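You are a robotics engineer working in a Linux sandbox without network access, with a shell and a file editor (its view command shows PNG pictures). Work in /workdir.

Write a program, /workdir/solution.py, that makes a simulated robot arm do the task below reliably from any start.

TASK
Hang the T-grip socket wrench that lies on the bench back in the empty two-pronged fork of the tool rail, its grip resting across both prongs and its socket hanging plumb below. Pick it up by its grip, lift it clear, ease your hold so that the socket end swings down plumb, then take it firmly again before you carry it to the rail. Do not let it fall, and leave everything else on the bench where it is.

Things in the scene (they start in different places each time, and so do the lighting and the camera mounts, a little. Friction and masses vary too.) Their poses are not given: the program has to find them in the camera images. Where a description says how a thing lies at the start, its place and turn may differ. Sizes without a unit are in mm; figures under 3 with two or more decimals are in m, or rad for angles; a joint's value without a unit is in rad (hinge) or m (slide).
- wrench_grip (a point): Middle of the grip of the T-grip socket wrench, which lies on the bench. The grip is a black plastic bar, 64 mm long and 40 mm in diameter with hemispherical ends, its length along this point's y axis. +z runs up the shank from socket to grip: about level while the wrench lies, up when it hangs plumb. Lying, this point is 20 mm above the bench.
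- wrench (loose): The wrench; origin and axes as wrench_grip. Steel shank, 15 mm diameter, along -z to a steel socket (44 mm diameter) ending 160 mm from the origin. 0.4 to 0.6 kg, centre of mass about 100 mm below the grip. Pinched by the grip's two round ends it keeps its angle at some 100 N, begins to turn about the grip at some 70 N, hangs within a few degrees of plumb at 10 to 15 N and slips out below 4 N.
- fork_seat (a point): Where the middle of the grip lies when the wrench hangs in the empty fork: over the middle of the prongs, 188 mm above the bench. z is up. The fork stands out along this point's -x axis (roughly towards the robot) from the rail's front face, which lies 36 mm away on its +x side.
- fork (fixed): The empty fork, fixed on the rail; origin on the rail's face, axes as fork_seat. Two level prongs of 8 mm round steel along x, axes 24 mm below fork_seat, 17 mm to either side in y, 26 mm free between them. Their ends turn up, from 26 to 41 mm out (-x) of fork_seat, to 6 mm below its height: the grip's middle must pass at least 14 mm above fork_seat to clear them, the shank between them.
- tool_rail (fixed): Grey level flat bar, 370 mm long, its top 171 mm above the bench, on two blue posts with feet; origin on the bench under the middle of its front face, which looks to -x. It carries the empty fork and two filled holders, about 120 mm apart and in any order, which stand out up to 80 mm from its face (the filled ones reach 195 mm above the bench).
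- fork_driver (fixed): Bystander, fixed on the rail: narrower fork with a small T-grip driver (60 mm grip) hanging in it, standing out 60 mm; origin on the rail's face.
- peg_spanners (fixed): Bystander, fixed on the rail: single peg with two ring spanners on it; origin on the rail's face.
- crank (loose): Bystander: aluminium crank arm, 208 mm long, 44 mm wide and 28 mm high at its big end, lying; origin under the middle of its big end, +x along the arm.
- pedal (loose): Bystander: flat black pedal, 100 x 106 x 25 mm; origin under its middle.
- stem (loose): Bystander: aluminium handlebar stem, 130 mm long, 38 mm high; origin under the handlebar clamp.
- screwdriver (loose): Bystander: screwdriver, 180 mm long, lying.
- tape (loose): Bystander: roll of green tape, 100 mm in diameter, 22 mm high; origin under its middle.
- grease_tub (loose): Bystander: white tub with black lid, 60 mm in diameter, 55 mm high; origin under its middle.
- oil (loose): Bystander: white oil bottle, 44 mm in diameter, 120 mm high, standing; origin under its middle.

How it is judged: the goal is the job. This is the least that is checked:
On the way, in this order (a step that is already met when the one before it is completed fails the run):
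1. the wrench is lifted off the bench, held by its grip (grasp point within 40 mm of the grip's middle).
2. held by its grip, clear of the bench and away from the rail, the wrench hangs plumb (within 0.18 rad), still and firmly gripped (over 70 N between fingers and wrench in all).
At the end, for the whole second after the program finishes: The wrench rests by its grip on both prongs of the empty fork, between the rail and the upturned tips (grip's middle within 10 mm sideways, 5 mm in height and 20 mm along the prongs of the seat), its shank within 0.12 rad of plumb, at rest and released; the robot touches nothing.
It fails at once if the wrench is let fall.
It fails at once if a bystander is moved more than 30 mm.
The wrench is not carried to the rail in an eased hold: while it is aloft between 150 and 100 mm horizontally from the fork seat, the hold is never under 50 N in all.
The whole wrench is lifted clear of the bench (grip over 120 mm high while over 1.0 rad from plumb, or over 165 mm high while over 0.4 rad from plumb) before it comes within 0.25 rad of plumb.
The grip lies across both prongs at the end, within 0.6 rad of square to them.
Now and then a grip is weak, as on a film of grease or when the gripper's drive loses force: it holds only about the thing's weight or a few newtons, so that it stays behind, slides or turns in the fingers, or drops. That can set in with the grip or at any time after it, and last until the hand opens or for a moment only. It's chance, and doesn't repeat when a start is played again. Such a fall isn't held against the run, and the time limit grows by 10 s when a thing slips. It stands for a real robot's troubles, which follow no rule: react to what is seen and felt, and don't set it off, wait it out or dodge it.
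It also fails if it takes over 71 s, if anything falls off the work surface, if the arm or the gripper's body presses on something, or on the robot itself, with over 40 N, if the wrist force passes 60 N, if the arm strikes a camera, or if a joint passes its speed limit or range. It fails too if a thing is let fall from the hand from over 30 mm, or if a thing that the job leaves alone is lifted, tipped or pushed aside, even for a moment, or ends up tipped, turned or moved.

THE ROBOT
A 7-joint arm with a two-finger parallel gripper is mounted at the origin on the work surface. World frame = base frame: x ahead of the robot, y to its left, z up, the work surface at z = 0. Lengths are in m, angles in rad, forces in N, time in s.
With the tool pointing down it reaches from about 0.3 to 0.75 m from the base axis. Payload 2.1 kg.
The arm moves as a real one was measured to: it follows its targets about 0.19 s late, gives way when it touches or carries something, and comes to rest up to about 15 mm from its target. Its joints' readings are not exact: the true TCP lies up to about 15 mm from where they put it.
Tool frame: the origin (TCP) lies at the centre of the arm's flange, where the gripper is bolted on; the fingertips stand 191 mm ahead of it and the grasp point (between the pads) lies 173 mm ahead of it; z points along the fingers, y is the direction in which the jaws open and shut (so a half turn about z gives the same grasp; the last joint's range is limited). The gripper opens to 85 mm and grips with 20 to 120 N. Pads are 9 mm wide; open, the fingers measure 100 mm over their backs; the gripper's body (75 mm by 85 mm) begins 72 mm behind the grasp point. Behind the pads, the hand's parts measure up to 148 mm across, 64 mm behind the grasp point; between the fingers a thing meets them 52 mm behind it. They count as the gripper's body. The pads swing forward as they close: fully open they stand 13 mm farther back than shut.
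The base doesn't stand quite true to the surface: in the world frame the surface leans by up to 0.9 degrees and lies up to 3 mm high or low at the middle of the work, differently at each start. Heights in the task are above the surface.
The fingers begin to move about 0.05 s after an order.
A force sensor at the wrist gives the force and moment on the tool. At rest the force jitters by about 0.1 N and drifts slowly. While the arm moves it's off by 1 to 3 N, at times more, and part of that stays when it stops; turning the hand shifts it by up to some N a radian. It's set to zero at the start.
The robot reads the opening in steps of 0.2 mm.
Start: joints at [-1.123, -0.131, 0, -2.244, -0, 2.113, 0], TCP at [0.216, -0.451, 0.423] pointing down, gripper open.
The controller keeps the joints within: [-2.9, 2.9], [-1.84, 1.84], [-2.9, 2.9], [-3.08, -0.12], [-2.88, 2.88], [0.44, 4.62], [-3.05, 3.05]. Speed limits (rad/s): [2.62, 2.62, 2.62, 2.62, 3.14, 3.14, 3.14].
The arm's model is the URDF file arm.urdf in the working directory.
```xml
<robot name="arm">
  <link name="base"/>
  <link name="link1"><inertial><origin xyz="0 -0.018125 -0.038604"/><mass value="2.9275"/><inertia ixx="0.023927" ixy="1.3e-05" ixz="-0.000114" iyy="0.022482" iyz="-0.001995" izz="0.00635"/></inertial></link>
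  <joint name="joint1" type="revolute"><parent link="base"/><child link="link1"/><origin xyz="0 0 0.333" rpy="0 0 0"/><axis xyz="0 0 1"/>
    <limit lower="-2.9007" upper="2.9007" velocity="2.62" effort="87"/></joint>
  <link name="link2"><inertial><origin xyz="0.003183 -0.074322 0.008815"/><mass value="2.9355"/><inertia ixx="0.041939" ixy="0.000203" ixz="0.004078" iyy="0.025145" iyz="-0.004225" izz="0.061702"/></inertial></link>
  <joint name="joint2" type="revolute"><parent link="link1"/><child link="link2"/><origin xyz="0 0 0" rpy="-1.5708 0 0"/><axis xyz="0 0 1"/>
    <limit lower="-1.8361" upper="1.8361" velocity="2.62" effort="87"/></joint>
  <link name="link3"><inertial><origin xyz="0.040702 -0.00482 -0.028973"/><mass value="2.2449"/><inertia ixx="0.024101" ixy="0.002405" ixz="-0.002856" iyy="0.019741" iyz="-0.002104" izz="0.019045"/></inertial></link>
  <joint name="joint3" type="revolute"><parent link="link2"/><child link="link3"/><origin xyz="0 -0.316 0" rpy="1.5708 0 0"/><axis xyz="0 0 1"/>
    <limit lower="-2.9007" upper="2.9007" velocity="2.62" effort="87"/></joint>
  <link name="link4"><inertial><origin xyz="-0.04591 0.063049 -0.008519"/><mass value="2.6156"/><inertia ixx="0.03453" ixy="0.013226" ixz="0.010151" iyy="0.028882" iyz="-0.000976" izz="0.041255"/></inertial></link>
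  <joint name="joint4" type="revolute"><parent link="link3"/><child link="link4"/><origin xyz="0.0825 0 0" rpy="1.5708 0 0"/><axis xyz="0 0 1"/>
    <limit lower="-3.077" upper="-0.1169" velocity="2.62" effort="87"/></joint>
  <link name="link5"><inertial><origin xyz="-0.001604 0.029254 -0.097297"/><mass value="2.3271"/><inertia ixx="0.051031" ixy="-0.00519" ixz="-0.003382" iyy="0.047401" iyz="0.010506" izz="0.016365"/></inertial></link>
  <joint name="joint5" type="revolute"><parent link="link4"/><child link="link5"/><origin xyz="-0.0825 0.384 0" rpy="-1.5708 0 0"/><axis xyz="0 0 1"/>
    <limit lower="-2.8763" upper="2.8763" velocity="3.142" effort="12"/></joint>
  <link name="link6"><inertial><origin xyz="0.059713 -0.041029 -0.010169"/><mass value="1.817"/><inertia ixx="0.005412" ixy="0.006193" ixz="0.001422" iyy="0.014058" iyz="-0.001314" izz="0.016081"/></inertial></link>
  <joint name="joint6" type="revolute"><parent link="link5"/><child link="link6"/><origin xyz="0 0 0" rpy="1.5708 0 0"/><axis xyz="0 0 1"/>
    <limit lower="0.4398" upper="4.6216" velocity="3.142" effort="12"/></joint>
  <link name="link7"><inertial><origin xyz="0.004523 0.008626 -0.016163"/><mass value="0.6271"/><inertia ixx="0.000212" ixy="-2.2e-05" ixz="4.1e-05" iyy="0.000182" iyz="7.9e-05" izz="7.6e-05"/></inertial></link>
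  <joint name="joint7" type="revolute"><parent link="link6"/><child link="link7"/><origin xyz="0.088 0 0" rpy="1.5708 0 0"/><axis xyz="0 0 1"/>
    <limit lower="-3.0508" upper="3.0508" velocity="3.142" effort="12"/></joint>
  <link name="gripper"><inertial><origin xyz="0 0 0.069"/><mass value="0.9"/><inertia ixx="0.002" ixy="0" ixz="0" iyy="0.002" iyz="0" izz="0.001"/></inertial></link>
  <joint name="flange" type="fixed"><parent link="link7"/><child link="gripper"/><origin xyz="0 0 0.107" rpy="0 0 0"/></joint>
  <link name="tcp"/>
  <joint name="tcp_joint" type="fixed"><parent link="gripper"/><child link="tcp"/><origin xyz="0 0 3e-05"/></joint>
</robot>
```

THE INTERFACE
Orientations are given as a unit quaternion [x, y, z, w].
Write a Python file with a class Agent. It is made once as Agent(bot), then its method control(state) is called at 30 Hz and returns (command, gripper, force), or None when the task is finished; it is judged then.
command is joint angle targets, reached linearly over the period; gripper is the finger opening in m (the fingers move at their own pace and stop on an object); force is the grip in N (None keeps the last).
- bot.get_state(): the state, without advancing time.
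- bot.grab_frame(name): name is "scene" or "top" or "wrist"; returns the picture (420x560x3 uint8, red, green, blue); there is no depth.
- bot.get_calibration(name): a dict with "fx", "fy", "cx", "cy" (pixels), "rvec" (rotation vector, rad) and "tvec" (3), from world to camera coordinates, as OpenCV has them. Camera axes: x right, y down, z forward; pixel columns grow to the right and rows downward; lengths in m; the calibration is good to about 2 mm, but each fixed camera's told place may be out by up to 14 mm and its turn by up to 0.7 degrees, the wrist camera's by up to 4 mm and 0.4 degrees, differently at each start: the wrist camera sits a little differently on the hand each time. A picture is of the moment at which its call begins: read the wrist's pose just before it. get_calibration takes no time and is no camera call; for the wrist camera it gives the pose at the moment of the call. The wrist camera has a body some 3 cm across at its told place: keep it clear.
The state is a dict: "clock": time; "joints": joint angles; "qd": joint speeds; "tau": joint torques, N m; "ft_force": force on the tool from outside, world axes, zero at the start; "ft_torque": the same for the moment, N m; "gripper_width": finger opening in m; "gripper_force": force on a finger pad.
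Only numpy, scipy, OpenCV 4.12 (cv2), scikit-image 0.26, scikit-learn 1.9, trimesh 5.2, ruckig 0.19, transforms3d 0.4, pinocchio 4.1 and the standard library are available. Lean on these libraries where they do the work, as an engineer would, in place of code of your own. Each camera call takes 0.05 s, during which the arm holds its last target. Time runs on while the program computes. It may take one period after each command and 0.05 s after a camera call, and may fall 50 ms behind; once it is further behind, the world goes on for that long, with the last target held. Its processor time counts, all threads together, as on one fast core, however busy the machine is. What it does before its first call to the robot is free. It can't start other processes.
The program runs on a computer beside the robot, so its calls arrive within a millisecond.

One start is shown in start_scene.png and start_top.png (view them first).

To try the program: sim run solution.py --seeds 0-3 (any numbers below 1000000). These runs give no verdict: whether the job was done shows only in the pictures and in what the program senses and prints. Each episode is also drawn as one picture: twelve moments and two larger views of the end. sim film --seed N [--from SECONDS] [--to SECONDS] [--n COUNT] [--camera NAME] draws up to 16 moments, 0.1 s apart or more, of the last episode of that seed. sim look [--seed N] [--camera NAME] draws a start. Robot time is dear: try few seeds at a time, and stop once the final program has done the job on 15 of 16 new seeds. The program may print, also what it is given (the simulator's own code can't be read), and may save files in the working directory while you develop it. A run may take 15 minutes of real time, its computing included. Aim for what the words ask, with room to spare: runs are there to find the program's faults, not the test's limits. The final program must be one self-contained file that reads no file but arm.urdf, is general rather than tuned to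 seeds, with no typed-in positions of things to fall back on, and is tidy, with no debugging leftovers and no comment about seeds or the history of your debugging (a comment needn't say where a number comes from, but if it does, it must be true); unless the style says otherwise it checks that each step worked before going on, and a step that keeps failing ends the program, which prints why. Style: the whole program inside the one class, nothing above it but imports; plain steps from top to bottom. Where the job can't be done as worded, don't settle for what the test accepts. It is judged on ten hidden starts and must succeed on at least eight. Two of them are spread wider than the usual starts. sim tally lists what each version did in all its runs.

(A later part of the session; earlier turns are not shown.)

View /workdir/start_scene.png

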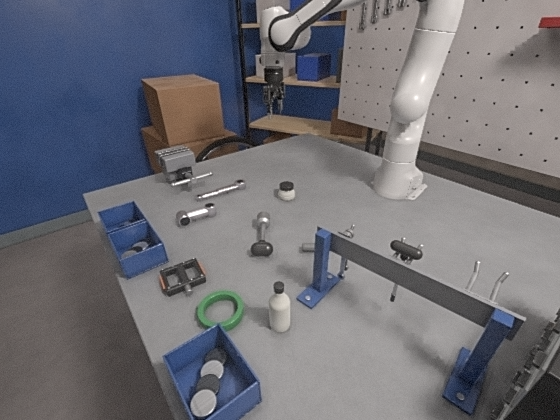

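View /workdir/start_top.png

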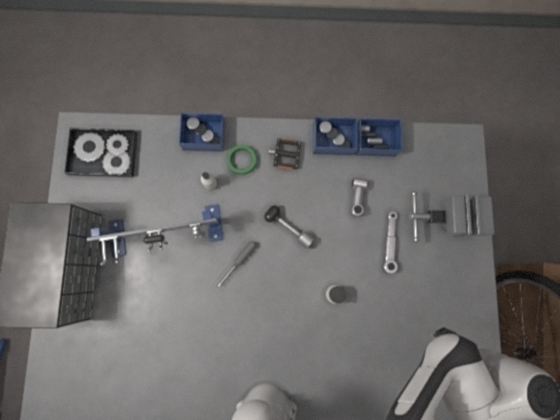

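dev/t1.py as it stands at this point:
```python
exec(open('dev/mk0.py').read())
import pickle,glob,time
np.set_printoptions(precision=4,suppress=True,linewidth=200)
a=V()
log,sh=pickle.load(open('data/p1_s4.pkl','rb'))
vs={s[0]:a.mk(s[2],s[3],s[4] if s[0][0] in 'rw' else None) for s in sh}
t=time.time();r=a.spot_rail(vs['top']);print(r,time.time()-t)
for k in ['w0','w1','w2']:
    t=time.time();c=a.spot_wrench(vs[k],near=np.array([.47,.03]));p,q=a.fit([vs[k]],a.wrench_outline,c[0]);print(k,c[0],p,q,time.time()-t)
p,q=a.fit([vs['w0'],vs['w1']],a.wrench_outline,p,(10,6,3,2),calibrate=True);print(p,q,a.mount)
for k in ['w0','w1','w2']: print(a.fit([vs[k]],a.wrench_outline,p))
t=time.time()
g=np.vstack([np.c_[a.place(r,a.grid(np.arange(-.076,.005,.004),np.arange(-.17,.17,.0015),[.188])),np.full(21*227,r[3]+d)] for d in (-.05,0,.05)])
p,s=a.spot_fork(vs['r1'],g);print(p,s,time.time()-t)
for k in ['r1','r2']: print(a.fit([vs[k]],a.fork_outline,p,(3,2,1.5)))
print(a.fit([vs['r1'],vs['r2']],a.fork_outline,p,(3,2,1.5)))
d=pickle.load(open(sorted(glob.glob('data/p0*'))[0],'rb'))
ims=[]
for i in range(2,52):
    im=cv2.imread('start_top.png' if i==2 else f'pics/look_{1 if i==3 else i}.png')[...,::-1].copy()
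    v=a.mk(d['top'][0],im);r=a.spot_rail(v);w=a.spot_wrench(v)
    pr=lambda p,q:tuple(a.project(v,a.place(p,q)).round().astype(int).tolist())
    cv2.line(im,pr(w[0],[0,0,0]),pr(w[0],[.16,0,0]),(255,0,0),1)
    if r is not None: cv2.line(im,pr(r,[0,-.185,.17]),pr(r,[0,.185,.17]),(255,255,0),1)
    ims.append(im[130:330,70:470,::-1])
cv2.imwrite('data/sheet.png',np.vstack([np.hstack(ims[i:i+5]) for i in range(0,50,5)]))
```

```bash
cd /workdir; cat > dev/head.txt <<'E'
from types import SimpleNamespace

import cv2
import numpy as np
import pinocchio as pin
from ruckig import InputParameter, Ruckig, Trajectory
from scipy import ndimage
from scipy.optimize import least_squares


class Agent:
    PERIOD = 1 / 30
    GRASP_DEPTH = 0.173
    GRIP_RADIUS = 0.020
    OPEN = 0.085
    FIRM = 120.0
    FRICTION = np.array([0.013, 0.015, 0.015, 0.021, 0.015, 0.023, 0.016])
    JOINT_SPEED = np.array([1.2, 1.2, 1.2, 1.2, 1.5, 1.5, 1.9])
    JOINT_LOW = np.array([-2.85, -1.79, -2.85, -3.03, -2.83, 0.49, -3.03])
    JOINT_HIGH = np.array([2.85, 1.79, 2.85, -0.17, 2.83, 4.57, 3.03])
    WRIST_RANGE = 3.0
    HAND_ROW = 340
    PLAN_CORNER = np.array([-0.1, -1.05])
    PLAN_CELL = 0.0025
    PLAN_SHAPE = (460, 840)

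    def __init__(self, bot):
        self.model = pin.buildModelFromUrdf("arm.urdf")
        self.data = self.model.createData()
        self.tcp = self.model.getFrameId("tcp")
        self.bot = bot
        self.mount = np.zeros(2)
        self.opening, self.squeeze = self.OPEN, self.FIRM
        self.steps = self.job()

    def control(self, state):
        self.state = state
        try:
            next(self.steps)
        except StopIteration:
            return None
        return self.servo(), self.opening, self.squeeze

E
cat > dev/motion.txt <<'E'
    # ------------------------------------------------------------------ motion

    def start_servo(self):
        self.joints = np.array(self.state["joints"], float)
        self.goal = self.hand_pose()
        self.expected = [self.joints.copy(), self.joints.copy()]
        self.trim, self.correction = np.zeros(7), np.zeros(7)
        self.yielding = False

    def servo(self):
        """Joint targets that cancel the joints' friction and sag, allowing for the arm's lag."""
        early, late = self.expected
        early += 0.27 * (self.joints - early)
        late += 0.27 * (early - late)
        error = late - self.state["joints"]
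        if not self.yielding:
            slow = abs(early - late) < 0.01
            self.trim = np.clip(self.trim + 6 * self.PERIOD * slow * np.clip(error, -0.006, 0.006), -0.04, 0.04)
            self.correction = np.clip(1.5 * error, -0.03, 0.03) + 0.6 * self.FRICTION * np.tanh((early - late + error) / 0.003)
        return np.clip(self.joints + self.trim + self.correction, self.JOINT_LOW, self.JOINT_HIGH)

    def hand_pose(self):
        """The grasp point and the hand's yaw, from the joint readings."""
        joints = np.array(self.bot.get_state()["joints"], float)
        pin.framesForwardKinematics(self.model, self.data, joints)
        tool = self.data.oMf[self.tcp]
        yaw, about = np.arctan2(tool.rotation[1, 0], tool.rotation[0, 0]), joints[0] - joints[6]
        return np.r_[tool.translation + self.GRASP_DEPTH * tool.rotation[:, 2], about + self.wrap(yaw - about)]

    def solve(self, pose, joints):
        """Joint angles for a pose, with the hand pointing down and the elbow upright."""
        c, s = np.cos(pose[3]), np.sin(pose[3])
        rotation = np.array([[c, s, 0], [s, -c, 0], [0, 0, -1]])
        for _ in range(4):
            jacobian = pin.computeFrameJacobian(self.model, self.data, joints, self.tcp, pin.LOCAL_WORLD_ALIGNED)
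            tool = pin.updateFramePlacement(self.model, self.data, self.tcp)
            error = np.r_[pose[:3] + [0, 0, self.GRASP_DEPTH] - tool.translation,
                          pin.log3(rotation @ tool.rotation.T), -joints[2]]
            square = np.vstack([jacobian, np.eye(7)[2]])
            change = np.linalg.solve(square.T @ square + 1e-4 * np.eye(7), square.T @ error)
            joints = np.clip(joints + change, self.JOINT_LOW, self.JOINT_HIGH)
        return joints

    @staticmethod
    def wrap(angle):
        return (angle + np.pi) % (2 * np.pi) - np.pi

    def facing(self, point, yaw, side=None):
        """The pose at point with this yaw, or as near to it as the last joint can turn."""
        bearing = np.arctan2(point[1], point[0])
        turn = self.wrap(bearing - yaw)
        if side is not None and abs(turn) > self.WRIST_RANGE:
            turn = side * np.pi
        return np.r_[point[:3], bearing - np.clip(turn, -self.WRIST_RANGE, self.WRIST_RANGE)]

    def move(self, pose, speed=0.6, push=1.5, until=None):
        """Move in a straight line. Returns True if until() ended the move early."""
        start, pose = self.goal.copy(), np.array(pose, float)
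        path = [self.joints]
        for share in np.linspace(0.1, 1, 10):
            path.append(self.solve(start + share * (pose - start), path[-1]))
        turn = np.max(abs(np.diff(path, axis=0)) * 10 / self.JOINT_SPEED) + 1e-4
        length = np.linalg.norm((pose - start)[:3]) + 1e-4
        order, profile = InputParameter(1), Trajectory(1)
        order.target_position = [1.0]
        order.max_velocity = [min(speed / length, 1 / turn)]
        order.max_acceleration = [min(push / length, 3 / turn)]
        order.max_jerk = [6 * order.max_acceleration[0]]
        Ruckig(1).calculate(order, profile)
        for time in np.arange(self.PERIOD, profile.duration + self.PERIOD, self.PERIOD):
            self.goal = start + profile.at_time(min(time, profile.duration))[0][0] * (pose - start)
            self.joints = self.solve(self.goal, self.joints)
            yield from self.tick()
            if until is not None and until():
                return True
        return False

    def settle(self, tolerance=0.001, patience=1.2):
        """Wait until the hand is at rest at its goal."""
        calm = 0
        for _ in range(round(patience / self.PERIOD)):
            yield from self.tick()
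            miss = (self.hand_pose() - self.goal) * [1, 1, 0.5, 0.1]
            at_rest = np.max(abs(self.state["qd"])) < 15 * tolerance
            calm = calm + 1 if at_rest and np.linalg.norm(miss) < tolerance else 0
            if calm == 2:
                return

    def wait(self, seconds):
        for _ in range(round(seconds / self.PERIOD)):
            yield from self.tick()

E
python - <<'E'
s=open('/workdir/dev/core.txt').read()
s=s.replace("spots[:, 0] > 0.15","spots[:, 0] > 0.25")
s='\n'.join(l for l in s.split('\n') if 'self.dbg' not in l)
open('/workdir/dev/core.txt','w').write(s)
E
cat > dev/probe2_job.txt <<'E'
    def tick(self):
        st=self.state
        self.log.append(dict(st,goal=self.goal.copy(),hand=self.hand_pose(),w=self.opening,F=self.squeeze))
        yield
    def snap(self,tag,cam='wrist'):
        v=self.look(cam); self.shots[tag]=v; return v
    def job(self):
        import pickle
        self.log=[];self.shots={}
        try: yield from self.job2()
        finally: pickle.dump((self.log,self.shots),open('data/p2.pkl','wb'))
    def job2(self):
        np.set_printoptions(precision=4,suppress=True)
        self.start_servo()
        top=self.snap('top','top'); w=self.spot_wrench(top)[0]
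        yield from self.move(self.facing(np.r_[w[:2],.15],w[3]+np.pi)); yield from self.settle(.003)
        a=self.snap('a'); w=self.spot_wrench(a,w)[0]; w,q=self.fit([a],self.wrench_outline,w); print(self.state['clock'],w,q)
        yield from self.move(self.facing(np.r_[w[:2],.15],w[3])); yield from self.settle(.003)
        b=self.snap('b'); w,q=self.fit([a,b],self.wrench_outline,w,(10,6,3,2),calibrate=True); print(self.state['clock'],w,q,self.mount)
        for k,h in (('c',.05),('d',.0),('e',.0)):
            yield from self.move(self.facing(w[:3]+[0,0,h+.003],w[3]),.25); yield from self.settle()
            v=self.snap(k); w,q=self.fit([v],self.wrench_outline,w); print(self.state['clock'],w,q,self.hand_pose())
        self.opening=0; self.yielding=True
        yield from self.wait(1); self.snap('f'); self.yielding=False
        yield from self.move(self.goal+[0,0,.04,0],.12); yield from self.wait(.5)
        yield from self.move(np.r_[self.goal[:2],.26,self.goal[3]],.2); yield from self.settle(); self.snap('g')
        for F in (90,70,50,35,20):
            self.squeeze=F; yield from self.wait(1.)
        yield from self.wait(1.); self.snap('h');self.snap('hs','scene')
        for F in (12,):
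            self.squeeze=F; yield from self.wait(1.)
        self.squeeze=20
        for op in (.055,.060,.061,.062,.0625,.063):
            self.opening=op; yield from self.wait(.7)
            if self.state['gripper_force']<9: break
        self.snap('i')
        self.opening=0;self.squeeze=120; yield from self.wait(1.);self.snap('j')
E
cat dev/head.txt dev/probe2_job.txt dev/motion.txt dev/core.txt > dev/probe2.py; sim run dev/probe2.py --seeds 5
cat > dev/show2.py <<'E'
import pickle,cv2,numpy as np
np.set_printoptions(precision=4,suppress=True,linewidth=200)
log,sh=pickle.load(open('data/p2.pkl','rb'))
for l in log[::4]:
    print('%.2f'%l['clock'],'%.3f'%l['goal'][2],((l['hand']-l['goal'])*1000).round(1),l['ft_force'].round(1),l['ft_torque'].round(2),l['w'],l['F'],round(l['gripper_width'],4),round(l['gripper_force'],1))
ims=[v.image[...,::-1] for k,v in sh.items()];ims+=[ims[0]*0]*12
cv2.imwrite('data/sheet.png',np.vstack([np.hstack(ims[i:i+3]) for i in range(0,12,3)]))
E
python dev/show2.py
```

View /workdir/data/sheet.png

```text
seed 5: ran (27.64 s, 0.54 s of it while the program computed)
  peaks (forces smoothed over 0.04 s; joint_speed as a share of its limit): {'wrist_N': 43.84, 'joint_speed': 0.75}
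  printed:
    3.575 [ 0.5221 -0.2921  0.0114 -0.3028] 0.8202247191011236
    7.2667 [ 0.5222 -0.2916  0.0102 -0.2704] 0.8702702702702703 [-0.0002 -0.0006]
    9.275 [ 0.5226 -0.2922  0.0149 -0.2677] 0.9428571428571428 [ 0.519  -0.3104  0.0564 -0.28  ]
    11.0917 [ 0.5266 -0.293   0.0157 -0.2783] 0.9710144927536232 [ 0.5409 -0.2898  0.0311 -0.2598]
    12.6417 [ 0.5265 -0.2928  0.0159 -0.2832] 0.9848484848484849 [ 0.5214 -0.2923  0.0196 -0.2784]
seed 5 drawn, picture: /workdir/pics/film_4_5.png
1 run
0.00 0.250 [-0.  -0.   0.   0.2] [0. 0. 0.] [-0.  0.  0.] 0.085 120.0 0.0854 0.0
0.38 0.249 [-2.6 -1.5  0.9 20.5] [0.1 0.  0.1] [-0.01 -0.01 -0.  ] 0.085 120.0 0.085 0.0
0.51 0.245 [-13.1  -7.6   4.5 102.6] [-0.5 -0.   0.2] [-0.02  0.05 -0.  ] 0.085 120.0 0.085 0.0
0.64 0.239 [-26.4 -14.    8.2 209.6] [-1.  -1.   0.5] [-0.08  0.09 -0.01] 0.085 120.0 0.085 0.0
0.78 0.230 [-31.1 -16.    7.6 295.6] [-0.2 -0.3 -0.6] [-0.05  0.02 -0.02] 0.085 120.0 0.085 0.0
0.91 0.222 [-30.4 -15.6   6.4 326.8] [ 1.2  1.  -1.1] [ 0.04 -0.11 -0.03] 0.085 120.0 0.085 0.0
1.04 0.214 [-32.8 -20.7  12.  323.3] [0.9 0.6 0.5] [-0.02 -0.11 -0.04] 0.085 120.0 0.085 0.0
1.18 0.206 [-37.5 -24.5  18.4 318.8] [ 0.7 -0.2  1.9] [-0.09 -0.05 -0.03] 0.085 120.0 0.085 0.0
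1.31 0.197 [-36.2 -20.4  15.7 327.9] [ 1.   0.8 -0.2] [-0.05 -0.1  -0.02] 0.085 120.0 0.085 0.0
1.44 0.189 [-30.5 -18.   11.7 332.7] [ 3.7 -0.2 -0.7] [-0.02 -0.26 -0.03] 0.085 120.0 0.085 0.0
1.57 0.181 [-33.2 -21.9  14.2 321.3] [ 3.4 -1.  -0.3] [-0.14 -0.23 -0.02] 0.085 120.0 0.085 0.0
1.71 0.172 [-37.8 -26.3  18.7 316.7] [ 1.9 -2.8  0.4] [-0.25 -0.11 -0.  ] 0.085 120.0 0.085 0.0
1.84 0.164 [-33.9 -22.1  18.9 328.7] [ 3.4 -1.9  0.2] [-0.22 -0.2   0.02] 0.085 120.0 0.085 0.0
1.98 0.157 [-30.7 -13.5  13.6 314.8] [ 3.8 -1.9  0.6] [-0.12 -0.25  0.02] 0.085 120.0 0.085 0.0
2.11 0.152 [-26.4 -13.1   8.2 225. ] [ 3.9 -2.3 -0.9] [-0.23 -0.19  0.04] 0.085 120.0 0.085 0.0
2.24 0.150 [-12.2 -13.9   7.6 106. ] [ 2.9 -3.9 -0. ] [-0.39 -0.21  0.06] 0.085 120.0 0.085 0.0
2.38 0.150 [ 0.7 -3.3  5.5 37.2] [ 3.8 -3.2  1.2] [-0.3  -0.27  0.05] 0.085 120.0 0.085 0.0
2.51 0.150 [-0.9  5.2 -2.9 24.3] [ 4.2 -1.4 -0.4] [-0.14 -0.29  0.07] 0.085 120.0 0.085 0.0
2.64 0.150 [-5.3 -8.3 -3.2 -6.4] [ 2.  -3.4 -1.5] [-0.35 -0.05  0.09] 0.085 120.0 0.085 0.0
2.77 0.150 [  3.7 -17.1  11.3 -12. ] [ 3.7 -7.6  2.8] [-0.69 -0.24  0.07] 0.085 120.0 0.085 0.0
2.91 0.150 [ 2.9 11.8  5.1 18.2] [ 3.8 -2.   0.7] [-0.09 -0.16  0.08] 0.085 120.0 0.085 0.0
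3.04 0.150 [ -2.   17.  -11.5  -1. ] [ 3.6  1.2 -3.3] [ 0.1  -0.18  0.07] 0.085 120.0 0.085 0.0
3.17 0.150 [ -3.8 -22.8  -2.2 -32.9] [ 2.  -8.3 -0.1] [-0.67 -0.03  0.08] 0.085 120.0 0.085 0.0
3.31 0.150 [  0.6 -24.   17.2  -3.5] [ 1.5 -8.5  4.6] [-0.78 -0.15  0.09] 0.085 120.0 0.085 0.0
3.44 0.150 [ 7.4 21.3  7.3 31.2] [4.2 0.5 1.3] [ 0.08 -0.36  0.07] 0.085 120.0 0.085 0.0
3.58 0.150 [ -3.3 -59.2  20.3 -53.9] [ 3.4  1.6 -4.2] [ 0.16 -0.13  0.07] 0.085 120.0 0.085 0.0
4.00 0.150 [ -0.2 -52.3  25.6 -68.6] [  2.7 -12.    6.5] [-1.25 -0.24  0.04] 0.085 120.0 0.085 0.0
4.13 0.150 [  -5.9   12.4   -3.3 -117.5] [ 2.5 -0.7 -1.8] [-0.18 -0.25  0.07] 0.085 120.0 0.085 0.0
4.27 0.150 [   5.6   43.1  -23.2 -247.7] [ 5.1  6.5 -5.8] [ 0.56 -0.29  0.02] 0.085 120.0 0.085 0.0
4.40 0.150 [   8.7   -9.3    2.6 -406.8] [ 5.2 -4.3  0.4] [-0.44 -0.3   0.06] 0.085 120.0 0.085 0.0
4.53 0.150 [  -9.5  -36.6   24.8 -448.6] [ 0.2 -9.4  5.7] [-0.87 -0.05  0.06] 0.085 120.0 0.085 0.0
4.67 0.150 [ -10.4    6.2    1.1 -396.6] [ 3.7 -1.2 -0.3] [-0.19 -0.23  0.  ] 0.085 120.0 0.085 0.0
4.80 0.150 [   4.9   36.9  -23.7 -386.8] [ 4.   6.6 -5.9] [ 0.55 -0.38 -0.07] 0.085 120.0 0.085 0.0
4.93 0.150 [   7.4   -4.5   -4.3 -464.4] [ 2.8 -0.5 -1.5] [-0.16 -0.27 -0.01] 0.085 120.0 0.085 0.0
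5.07 0.150 [  -7.1  -33.4   21.9 -470.8] [ 0.6 -5.3  4.5] [-0.64 -0.06 -0.  ] 0.085 120.0 0.085 0.0
5.20 0.150 [  -7.7    2.6    7.9 -407.4] [ 2.3 -0.7  1.8] [-0.07 -0.13 -0.02] 0.085 120.0 0.085 0.0
5.33 0.150 [   3.3   34.5  -19.  -391. ] [ 2.7  7.1 -4.7] [ 0.63 -0.18 -0.06] 0.085 120.0 0.085 0.0
5.47 0.150 [   4.1   -1.1   -9.9 -460.5] [ 1.2  1.2 -3.5] [ 0.   -0.08 -0.01] 0.085 120.0 0.085 0.0
5.60 0.150 [  -3.9  -33.    18.6 -465.9] [ 0.7 -5.9  4. ] [-0.63 -0.03 -0.  ] 0.085 120.0 0.085 0.0
5.73 0.150 [  -4.8    0.9   12.7 -355.8] [-0.4  0.3  2.5] [-0.01  0.11  0.02] 0.085 120.0 0.085 0.0
5.87 0.150 [   2.1   32.9  -15.4 -214.9] [-1.   5.2 -3.1] [0.62 0.11 0.03] 0.085 120.0 0.085 0.0
6.00 0.150 [   2.4   -1.1  -14.2 -128.4] [-0.6 -1.6 -2.8] [-0.03  0.07  0.05] 0.085 120.0 0.085 0.0
6.13 0.150 [ -2.  -33.9  14.4 -59.8] [-1.4 -7.2  3.6] [-0.68  0.1   0.05] 0.085 120.0 0.085 0.0
6.27 0.150 [-0.8 -1.3 16.1 -0.2] [-2.  -0.2  2.3] [-0.04  0.19  0.08] 0.085 120.0 0.085 0.0
6.40 0.150 [  2.3  30.5 -10.2   6.1] [-0.   4.4 -1.9] [0.47 0.   0.06] 0.085 120.0 0.085 0.0
6.53 0.150 [ -1.   -0.3 -17.5 -22.6] [-1.1 -1.1 -5.3] [0.02 0.21 0.07] 0.085 120.0 0.085 0.0
6.67 0.150 [ -1.8 -32.    9.2 -18.8] [-1.7 -6.   1.8] [-0.57  0.23  0.05] 0.085 120.0 0.085 0.0
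6.80 0.150 [ 2.4 -1.5 19.  12.2] [-2.3 -1.5  2.8] [0.   0.24 0.09] 0.085 120.0 0.085 0.0
6.93 0.150 [ 2.8 29.  -4.8  9.7] [ 0.5  4.3 -1.1] [ 0.43 -0.06  0.06] 0.085 120.0 0.085 0.0
7.07 0.150 [ -4.6  -0.  -19.3 -20.7] [-1.3 -1.9 -3.3] [-0.12  0.02  0.07] 0.085 120.0 0.085 0.0
7.20 0.150 [ -3.6 -30.5   3.1 -16.3] [-4.1 -6.   0.3] [-0.58  0.3   0.06] 0.085 120.0 0.085 0.0
7.44 0.149 [ 7.8 32.2 11.1 27.8] [-0.1  0.6  0.4] [0.15 0.01 0.08] 0.085 120.0 0.085 0.0
7.58 0.132 [ 1.  26.7 11.5 -0.9] [-0.1  3.  -2. ] [0.41 0.05 0.07] 0.085 120.0 0.085 0.0
7.71 0.100 [ -9.5 -30.3  39.1 -49.1] [-3.2 -7.4  0.7] [-0.62  0.29  0.05] 0.085 120.0 0.085 0.0
7.84 0.072 [-10.5 -26.1  52.2 -21.5] [-3.4 -7.   2.9] [-0.53  0.28  0.08] 0.085 120.0 0.085 0.0
7.97 0.063 [ 2.2 26.4 17.2 16.4] [ 1.3  3.9 -0.4] [ 0.34 -0.08  0.07] 0.085 120.0 0.085 0.0
8.11 0.063 [  5.4  24.9 -14.7   2. ] [ 1.3  3.7 -4.8] [ 0.44 -0.08  0.07] 0.085 120.0 0.085 0.0
8.24 0.063 [  1.2 -25.3   0.7 -22.2] [-2.3 -5.2 -1.1] [-0.47  0.25  0.06] 0.085 120.0 0.085 0.0
8.38 0.063 [ -1.  -26.   18.8  -4.1] [-3.1 -7.2  1.8] [-0.58  0.31  0.06] 0.085 120.0 0.085 0.0
8.51 0.063 [ 3.6 16.5  6.6 15.9] [0.5 2.2 1.7] [ 0.23 -0.1   0.08] 0.085 120.0 0.085 0.0
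8.64 0.063 [ -2.6  20.1 -15.5  -2.1] [-0.5  4.5 -3.5] [0.42 0.09 0.06] 0.085 120.0 0.085 0.0
8.78 0.063 [ -2.4 -18.1  -5.7 -14.8] [-1.7 -4.  -1.7] [-0.31  0.33  0.06] 0.085 120.0 0.085 0.0
8.91 0.063 [  6.1 -21.4  17.9   1.2] [-1.5 -6.   3.7] [-0.55  0.12  0.07] 0.085 120.0 0.085 0.0
9.04 0.063 [ 4.1 14.1  9.5 10.4] [0.1 1.8 2. ] [ 0.21 -0.02  0.07] 0.085 120.0 0.085 0.0
9.18 0.063 [ -7.7  17.  -15.1  -3.9] [-2.9  3.7 -3.2] [0.41 0.29 0.06] 0.085 120.0 0.085 0.0
9.36 0.063 [  0.4 -22.9   0.6  -7.1] [-2.2 -3.6 -0.7] [-0.31  0.26  0.06] 0.085 120.0 0.085 0.0
9.49 0.052 [ 12.3 -14.7  34.8   6.9] [ 0.4 -3.5  5. ] [-0.26 -0.07  0.07] 0.085 120.0 0.085 0.0
9.62 0.031 [-0.1 13.7 35.6 -0.2] [-0.1  0.9  2.1] [0.14 0.03 0.06] 0.085 120.0 0.085 0.0
9.76 0.019 [-13.3  10.3  10.4  -9.3] [-2.5  0.2 -2.2] [0.1  0.29 0.06] 0.085 120.0 0.085 0.0
9.89 0.018 [ -8.  -12.3  -2.2  -5.4] [-2.2 -3.4 -0.8] [-0.36  0.14  0.07] 0.085 120.0 0.085 0.0
10.03 0.018 [ 7.  -7.5  4.5  6.5] [-1.5 -2.5  0.4] [-0.19  0.05  0.08] 0.085 120.0 0.085 0.0
10.16 0.018 [11.5 10.9 11.   6.9] [-0.   1.2  1.7] [0.23 0.03 0.06] 0.085 120.0 0.085 0.0
10.29 0.018 [-7.3  3.8 -1.2 -9.9] [-2.6 -0.8 -0.8] [-0.01  0.15  0.05] 0.085 120.0 0.085 0.0
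10.43 0.018 [-13.2 -14.5  -9.   -9. ] [-3.9 -3.4 -1.9] [-0.31  0.36  0.07] 0.085 120.0 0.085 0.1
10.56 0.018 [ 9.7 -5.3  4.3  9.7] [-1.  -2.1  0.5] [-0.11  0.04  0.08] 0.085 120.0 0.085 0.0
10.69 0.018 [14.7 13.1 12.1  7.8] [0.7 1.7 2. ] [ 0.21 -0.09  0.08] 0.085 120.0 0.085 0.0
10.82 0.018 [ -9.6   2.2  -2.9 -11.2] [-2.1 -1.4 -0.3] [-0.13  0.24  0.07] 0.085 120.0 0.085 0.0
10.96 0.018 [-13.9  -8.2  -8.2  -5.2] [-4.2 -2.  -0.9] [-0.15  0.41  0.07] 0.085 120.0 0.085 0.0
11.09 0.018 [18.2  2.4 13.1  8. ] [ 1.2 -0.3  1.6] [-0.02 -0.11  0.08] 0.085 120.0 0.085 0.0
11.28 0.018 [-1.2  9.6  3.8  5.8] [-0.2  1.3  0.2] [0.09 0.01 0.06] 0.085 120.0 0.085 0.0
11.41 0.019 [-16.8   4.  -12.5  11.3] [-24.4  23.4  68.7] [ 7.76  6.86 -0.07] 0.085 120.0 0.085 40.0
11.54 0.019 [ 2.3 -3.5  1.7  8.9] [-1.  -3.1  1.2] [-0.2   0.04  0.07] 0.085 120.0 0.085 0.0
11.68 0.019 [ 8.1 -2.5  8.8  1.2] [ 0.6 -2.2  3.3] [-0.18 -0.13  0.07] 0.085 120.0 0.085 0.0
11.81 0.019 [-7.   5.9 -5.3  0.8] [-2.  -1.2 -0.4] [-0.03  0.15  0.07] 0.085 120.0 0.085 0.0
11.94 0.019 [-5.4  3.2 -8.2 -2.6] [-2.7 -0.  -1.9] [0.07 0.27 0.07] 0.085 120.0 0.085 0.0
12.07 0.019 [12.2 -7.8 11.2 -2.3] [-0.  -1.4  1.3] [-0.17 -0.02  0.08] 0.085 120.0 0.085 0.0
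12.21 0.019 [ 0.4 -0.8  8.2 -1.2] [-0.7 -1.9  2.4] [-0.03  0.21  0.08] 0.085 120.0 0.085 0.0
12.34 0.019 [-12.6   8.  -12.8   3.6] [-31.3  13.   74.6] [3.5  9.71 0.18] 0.085 120.0 0.085 41.4
12.47 0.019 [ 4.8 -2.2  1.9  3.7] [-0.7 -0.5  0.1] [0.01 0.18 0.07] 0.085 120.0 0.085 0.0
12.61 0.019 [ 9.  -7.3 10.8 -0.1] [ 0.5 -2.5  3.4] [-0.27 -0.16  0.08] 0.085 120.0 0.085 0.0
12.79 0.019 [-13.2   7.4 -10.3   5.3] [-10.9  -7.5  16. ] [-2.48  3.51  0.05] 0 120.0 0.0796 7.9
12.93 0.019 [-12.    7.   -4.5   6.2] [-3.7 -2.7 16.3] [-0.39  0.87  0.08] 0 120.0 0.0593 8.3
13.06 0.019 [-10.4   7.6  -1.    8.1] [-3.9 -0.8 18. ] [0.18 1.03 0.1 ] 0 120.0 0.0394 9.1
13.19 0.019 [-9.1  8.1  0.6  9.5] [-2.5 -1.3 16.1] [0.03 0.54 0.08] 0 120.0 0.0193 8.0
13.32 0.019 [-8.7  8.3  0.5  9.9] [-1.7 -1.6 14.9] [-0.03  0.37  0.07] 0 120.0 0.0006 7.9
13.46 0.019 [-8.7  8.4  0.5 10.1] [-2.2 -2.  14.3] [-0.15  0.5   0.07] 0 120.0 0.0002 7.2
13.59 0.019 [-8.7  8.4  0.5 10.1] [-2.3 -1.6 13.8] [-0.08  0.44  0.09] 0 120.0 0.0002 6.8
13.78 0.019 [-8.7  8.4  0.1 10. ] [-2.2 -1.7 13.9] [-0.06  0.44  0.08] 0 120.0 0.0002 6.9
13.91 0.029 [-6.3  3.2 -9.1  4.7] [-2.1  0.2  0.1] [0.19 0.34 0.06] 0 120.0 0.0 0.5
14.04 0.045 [ -1.5  -6.6 -23.7  -5.9] [-2.8 -2.4 -2.2] [-0.14  0.39  0.07] 0 120.0 0.0 0.4
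14.18 0.057 [  3.9  -0.5 -26.7   4.2] [-1.5 -1.1 -0.2] [-0.13  0.05  0.07] 0 120.0 0.0 0.0
14.31 0.059 [  1.5   9.2 -15.   14.3] [0.  1.  0.2] [0.15 0.03 0.07] 0 120.0 0.0 0.0
14.44 0.059 [-4.3 -6.5 -3.5 -9.2] [-0.9 -1.4  1. ] [-0.1   0.13  0.08] 0 120.0 0.0 0.0
14.57 0.059 [ -6.  -15.    0.4 -19.9] [-2.6 -5.1  1.1] [-0.42  0.24  0.06] 0 120.0 0.0 0.0
14.71 0.059 [ 1.8 12.4 -4.7 19.7] [-0.7  0.3 -0. ] [0.04 0.11 0.09] 0 120.0 0.0 0.0
14.84 0.059 [ 8.8 18.1 -4.7 13.3] [ 0.7  3.2 -0.8] [ 0.39 -0.05  0.08] 0 120.0 0.0 0.0
14.97 0.070 [ -1.1 -18.3  -7.8 -23.8] [-0.8 -5.2  2.2] [-0.52  0.11  0.06] 0 120.0 0.0 0.0
15.11 0.095 [-14.9 -18.2 -34.6  -9.3] [-5.1 -5.9 -1.1] [-0.5   0.45  0.08] 0 120.0 0.0 0.0
15.24 0.122 [  3.6  14.8 -52.7  16.2] [-0.8  1.7 -2.3] [ 0.22 -0.01  0.09] 0 120.0 0.0 0.0
15.38 0.149 [ 13.4  16.7 -45.1   2.2] [ 1.8  4.  -1.2] [ 0.39 -0.13  0.09] 0 120.0 0.0 0.0
15.51 0.175 [ -2.5 -15.3 -30.5 -19.4] [-2.4 -4.7  0.5] [-0.4   0.17  0.06] 0 120.0 0.0 0.0
15.64 0.202 [-11.1 -14.6 -33.7  -2.6] [-4.6 -5.9  0.8] [-0.43  0.43  0.06] 0 120.0 0.0 0.0
15.78 0.229 [  7.2  15.2 -47.   16.5] [ 0.4  1.4 -2.1] [ 0.21 -0.02  0.07] 0 120.0 0.0 0.0
15.91 0.252 [ 11.8  14.6 -42.8   0.5] [ 0.6  2.4 -1.7] [ 0.32 -0.08  0.08] 0 120.0 0.0 0.0
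16.04 0.260 [ -5.1 -17.6 -10.3 -16.5] [-2.7 -4.6  2. ] [-0.43  0.23  0.06] 0 120.0 0.0 0.0
16.18 0.260 [-10.7 -13.9   7.5   1.6] [-4.4 -5.7  4.8] [-0.48  0.34  0.07] 0 120.0 0.0 0.0
16.31 0.260 [  4.6  22.9 -10.4  28.5] [-0.2  1.9 -1.4] [0.28 0.06 0.07] 0 120.0 0.0 0.0
16.44 0.260 [  9.7  16.6 -19.3  -1. ] [ 1.6  2.3 -4.1] [ 0.29 -0.16  0.07] 0 120.0 0.0 0.0
16.57 0.260 [ -6.6 -24.7   2.2 -23. ] [-2.1 -5.4 -1. ] [-0.48  0.22  0.06] 0 120.0 0.0 0.0
16.71 0.260 [-11.5 -15.8  14.    3. ] [-3.4 -5.1  3.1] [-0.48  0.3   0.07] 0 120.0 0.0 0.0
16.84 0.260 [ 4.6 28.2 -6.  33.2] [ 0.1  3.1 -0. ] [ 0.35 -0.04  0.08] 0 120.0 0.0 0.0
16.98 0.260 [  8.5  18.6 -20.9  -0.7] [ 2.6  2.3 -2.4] [ 0.23 -0.23  0.06] 0 120.0 0.0 0.0
17.11 0.260 [ -7.1 -28.2  -0.2 -26.6] [-2.6 -6.3 -0.1] [-0.52  0.28  0.04] 0 120.0 0.0 0.0
17.24 0.260 [-10.3 -18.7  17.4   1.6] [-3.4 -5.4  3.5] [-0.4   0.4   0.06] 0 120.0 0.0 0.0
17.43 0.260 [  6.9  36.2 -12.3  24.5] [ 0.8  4.5 -0.5] [ 0.5  -0.09  0.05] 0 90 -0.0 0.0
17.56 0.260 [  2.   12.5 -27.8 -13. ] [ 0.2 -0.1 -4. ] [ 0.06 -0.17  0.06] 0 90 0.0 0.0
17.69 0.260 [ -7.3 -28.    1.  -21. ] [-3.7 -6.6 -0.7] [-0.56  0.29  0.06] 0 90 0.0 0.0
17.82 0.260 [-4.1 -9.1 22.8 12.6] [-4.2 -3.2  3. ] [-0.2   0.39  0.07] 0 90 0.0 0.0
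17.96 0.260 [ 5.1 30.4  1.  23.1] [ 0.5  3.5 -0.1] [ 0.41 -0.08  0.07] 0 90 -0.0 0.0
18.09 0.260 [  0.1  10.8 -23.9 -11.9] [ 1.3  0.9 -3.7] [ 0.1  -0.04  0.08] 0 90 0.0 0.0
18.23 0.260 [ -9.2 -29.8  -7.7 -24.1] [-4.2 -6.7 -1.6] [-0.56  0.34  0.07] 0 90 0.0 0.0
18.36 0.260 [-0.4 -9.7 19.1 13.8] [-2.5 -2.8  4.2] [-0.28  0.16  0.07] 0 90 0.0 0.0
18.49 0.260 [ 8.5 32.3  8.8 25.9] [2.  3.5 2.6] [ 0.45 -0.13  0.08] 0 70 -0.0 0.0
18.62 0.260 [ -3.1  12.3 -19.6 -12.4] [-1.6  1.1 -3.3] [0.14 0.03 0.06] 0 70 0.0 0.0
18.76 0.260 [-12.4 -30.8 -14.  -26.4] [-3.8 -7.5 -2.8] [-0.57  0.38  0.05] 0 70 0.0 0.0
18.89 0.260 [  2.3 -12.1  14.8  13.4] [-1.3 -3.9  4.2] [-0.4  -0.02  0.07] 0 70 0.0 0.0
19.02 0.260 [11.2 32.6 14.5 27.9] [1.3 4.9 3. ] [ 0.47 -0.11  0.09] 0 70 -0.0 0.0
19.16 0.260 [ -4.4  14.4 -14.  -11.9] [-2.2  1.1 -3.6] [0.23 0.21 0.07] 0 70 0.0 0.0
19.29 0.260 [-14.7 -30.5 -18.2 -28.2] [-3.9 -7.7 -4. ] [-0.63  0.34  0.07] 0 70 0.0 0.0
19.43 0.260 [  2.7 -14.3   8.7  12.2] [-0.7 -4.9  3. ] [-0.38  0.06  0.07] 0 50 0.0 0.0
19.56 0.260 [13.4 31.5 17.9 28.9] [0.8 4.9 3.4] [ 0.48 -0.09  0.09] 0 50 -0.0 0.0
19.69 0.260 [ -3.6  15.8  -6.7 -11.1] [-0.8  2.4 -1.6] [0.18 0.08 0.06] 0 50 0.0 0.0
19.82 0.260 [-16.6 -28.9 -20.  -29.1] [-3.1 -7.4 -2.8] [-0.68  0.24  0.06] 0 50 0.0 0.0
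19.96 0.260 [  1.5 -15.7   1.6  10.7] [-2.5 -5.3 -0.5] [-0.38  0.14  0.08] 0 50 0.0 0.0
20.09 0.260 [15.5 29.4 19.2 29.3] [0.1 3.9 3. ] [0.52 0.   0.09] 0 50 -0.0 0.0
20.23 0.260 [-1.6 16.9  1.  -9.5] [-0.6  1.7  0.3] [0.18 0.01 0.07] 0 50 0.0 0.0
20.36 0.260 [-18.6 -26.6 -19.6 -29.6] [-3.6 -7.4 -2.8] [-0.59  0.35  0.06] 0 50 0.0 0.0
20.49 0.260 [ -0.9 -16.9  -5.3   7.8] [-1.8 -4.5 -1.2] [-0.37  0.2   0.08] 0 35 0.0 0.0
20.62 0.260 [17.9 26.4 18.3 28.7] [1.4 4.4 3.2] [ 0.4  -0.15  0.1 ] 0 35 -0.0 0.0
20.76 0.260 [ 0.9 18.   7.8 -6.6] [0.3 1.1 1.3] [ 0.21 -0.02  0.07] 0 35 0.0 0.0
20.89 0.260 [-20.6 -23.4 -17.4 -29.2] [-4.5 -5.8 -3.2] [-0.48  0.43  0.07] 0 35 0.0 0.0
21.02 0.260 [ -3.2 -18.  -10.7   4.6] [-3.  -5.1 -1.4] [-0.38  0.27  0.08] 0 35 0.0 0.0
21.16 0.260 [20.  23.2 15.8 27.8] [2.1 2.9 3.7] [ 0.33 -0.2   0.1 ] 0 35 -0.0 0.0
21.29 0.260 [ 3.  18.6 13.  -4.3] [1.  2.7 3.3] [ 0.24 -0.06  0.07] 0 35 0.0 0.0
21.43 0.260 [-21.9 -20.8 -13.5 -28.4] [-4.8 -5.6 -3.5] [-0.37  0.52  0.07] 0 20 0.0 0.0
21.56 0.260 [ -4.9 -18.1 -14.6   3.4] [-3.8 -5.  -2.2] [-0.46  0.22  0.07] 0 20 0.0 0.0
21.69 0.260 [21.6 21.2 11.9 27.8] [2.7 2.2 3.8] [ 0.25 -0.34  0.1 ] 0 20 -0.0 0.0
21.82 0.260 [ 4.6 18.5 16.3 -3.4] [1.1 3.4 3.7] [0.28 0.02 0.07] 0 20 -0.0 0.0
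21.96 0.260 [-22.6 -19.8  -8.7 -28.8] [-5.2 -5.  -2.1] [-0.36  0.5   0.06] 0 20 0.0 0.0
22.09 0.260 [ -6.8 -17.8 -16.9   2.8] [-1.7 -5.4 -4.2] [-0.46  0.24  0.08] 0 20 0.0 0.0
22.23 0.260 [22.1 20.6  6.8 28.3] [3.1 2.7 1.6] [ 0.28 -0.24  0.1 ] 0 20 0.0 0.0
22.36 0.260 [ 6.4 18.2 18.  -2.9] [-0.5  3.9  3.6] [0.31 0.03 0.08] 0 20 0.0 0.0
22.49 0.260 [-22.6 -19.5  -3.6 -29. ] [-4.8 -5.7 -0. ] [-0.42  0.41  0.06] 0 20 0.0 0.0
22.62 0.260 [ -9.  -17.2 -18.3   2.4] [-2.5 -6.3 -2.1] [-0.53  0.12  0.07] 0 20 0.0 0.0
22.76 0.260 [21.5 20.6  1.1 28.8] [3.  2.3 0.4] [ 0.27 -0.19  0.1 ] 0 20 0.0 0.0
22.89 0.260 [ 8.8 17.6 18.7 -2.5] [-0.6  3.6  3. ] [0.33 0.04 0.08] 0 20 0.0 0.0
23.02 0.260 [-22.1 -19.6   1.7 -29.3] [-4.4 -5.4  1. ] [-0.44  0.4   0.06] 0 20 0.0 0.0
23.16 0.260 [-11.4 -16.2 -18.5   2.2] [-4.7 -5.2 -3.6] [-0.45  0.26  0.08] 0 20 0.0 0.0
23.29 0.260 [20.7 20.9 -3.9 29.2] [ 0.1  3.2 -1.9] [ 0.28 -0.15  0.11] 0 20 0.0 0.0
23.52 0.260 [-15.6 -13.4  14.4 -31.9] [-3.2 -2.3  1.4] [-0.25  0.2   0.07] 0 12 0.0 0.0
23.66 0.260 [-32.  -32.5  -2.2 -36. ] [-9.4 -8.8 -3. ] [-0.77  0.83  0.07] 0 12 0.0 0.0
23.79 0.260 [ 9.1  5.7 -8.3 19.7] [ 0.1 -1.8 -2.3] [-0.13 -0.15  0.08] 0 12 0.0 0.0
23.93 0.260 [27.4 36.8  2.8 27.1] [3.6 7.3 0.3] [ 0.7  -0.38  0.09] 0 12 -0.0 0.0
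24.06 0.260 [ -3.5  -0.3  10.5 -19.6] [-1.5 -1.4  1.8] [-0.14  0.16  0.07] 0 12 0.0 0.0
24.19 0.260 [-24.6 -30.2  -1.2 -23.6] [-6.5 -8.4  0.3] [-0.7   0.55  0.06] 0 12 0.0 0.0
24.32 0.260 [  1.5   0.9 -11.8  20.1] [-1.  -1.8 -2.3] [-0.16 -0.03  0.09] 0 12 0.0 0.0
24.46 0.260 [24.2 32.   2.5 24.9] [ 3.4  6.5 -0.7] [ 0.61 -0.27  0.1 ] 0 12 -0.0 0.0
24.59 0.260 [  0.1   1.9  15.2 -18.7] [-2.  -1.2  2.9] [-0.03  0.22  0.06] 0.055 20 0.006 0.0
24.73 0.260 [-24.6 -26.8  -1.4 -22.2] [-5.7 -7.4 -0.6] [-0.61  0.51  0.07] 0.055 20 0.0259 0.0
24.86 0.260 [ -1.   -1.5 -17.   18.7] [-1.3 -3.3 -3.2] [-0.18  0.07  0.08] 0.055 20 0.0458 0.0
24.99 0.260 [25.2 28.4  1.8 25.7] [ 2.9  5.  -0.1] [ 0.51 -0.24  0.1 ] 0.055 20 0.055 0.0
25.12 0.260 [  2.1   3.5  19.8 -14.6] [-0.8 -1.1  4.5] [-0.03  0.15  0.08] 0.055 20 0.055 0.0
25.31 0.260 [-24.8 -22.2  -9.9 -11.4] [-3.5 -5.3 -0.9] [-0.41  0.33  0.07] 0 120 0.0536 0.0
25.44 0.260 [  2.1   6.5 -23.   24.5] [ 1.2 -1.2 -4.8] [-0.08 -0.15  0.08] 0 120 0.0341 0.0
25.57 0.260 [22.  20.6  6.3 11.3] [3.4 4.9 0.7] [ 0.46 -0.29  0.1 ] 0 120 0.014 0.0
25.71 0.260 [ -5.5  -7.6  24.1 -23.6] [-2.8 -2.2  4.8] [-0.16  0.4   0.07] 0 120 0.0 0.0
25.84 0.260 [-23.3 -19.8  -0.4 -11.9] [-5.3 -7.2 -0.3] [-0.58  0.52  0.08] 0 120 0.0 0.0
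25.98 0.260 [  3.7   9.8 -20.8  23.7] [ 0.1 -0.9 -3.1] [ 0.02 -0.07  0.09] 0 120 0.0 0.0
26.11 0.260 [22.  22.5 -1.8 12. ] [ 2.6  5.2 -0.3] [ 0.52 -0.26  0.1 ] 0 120 0.0 0.0
```

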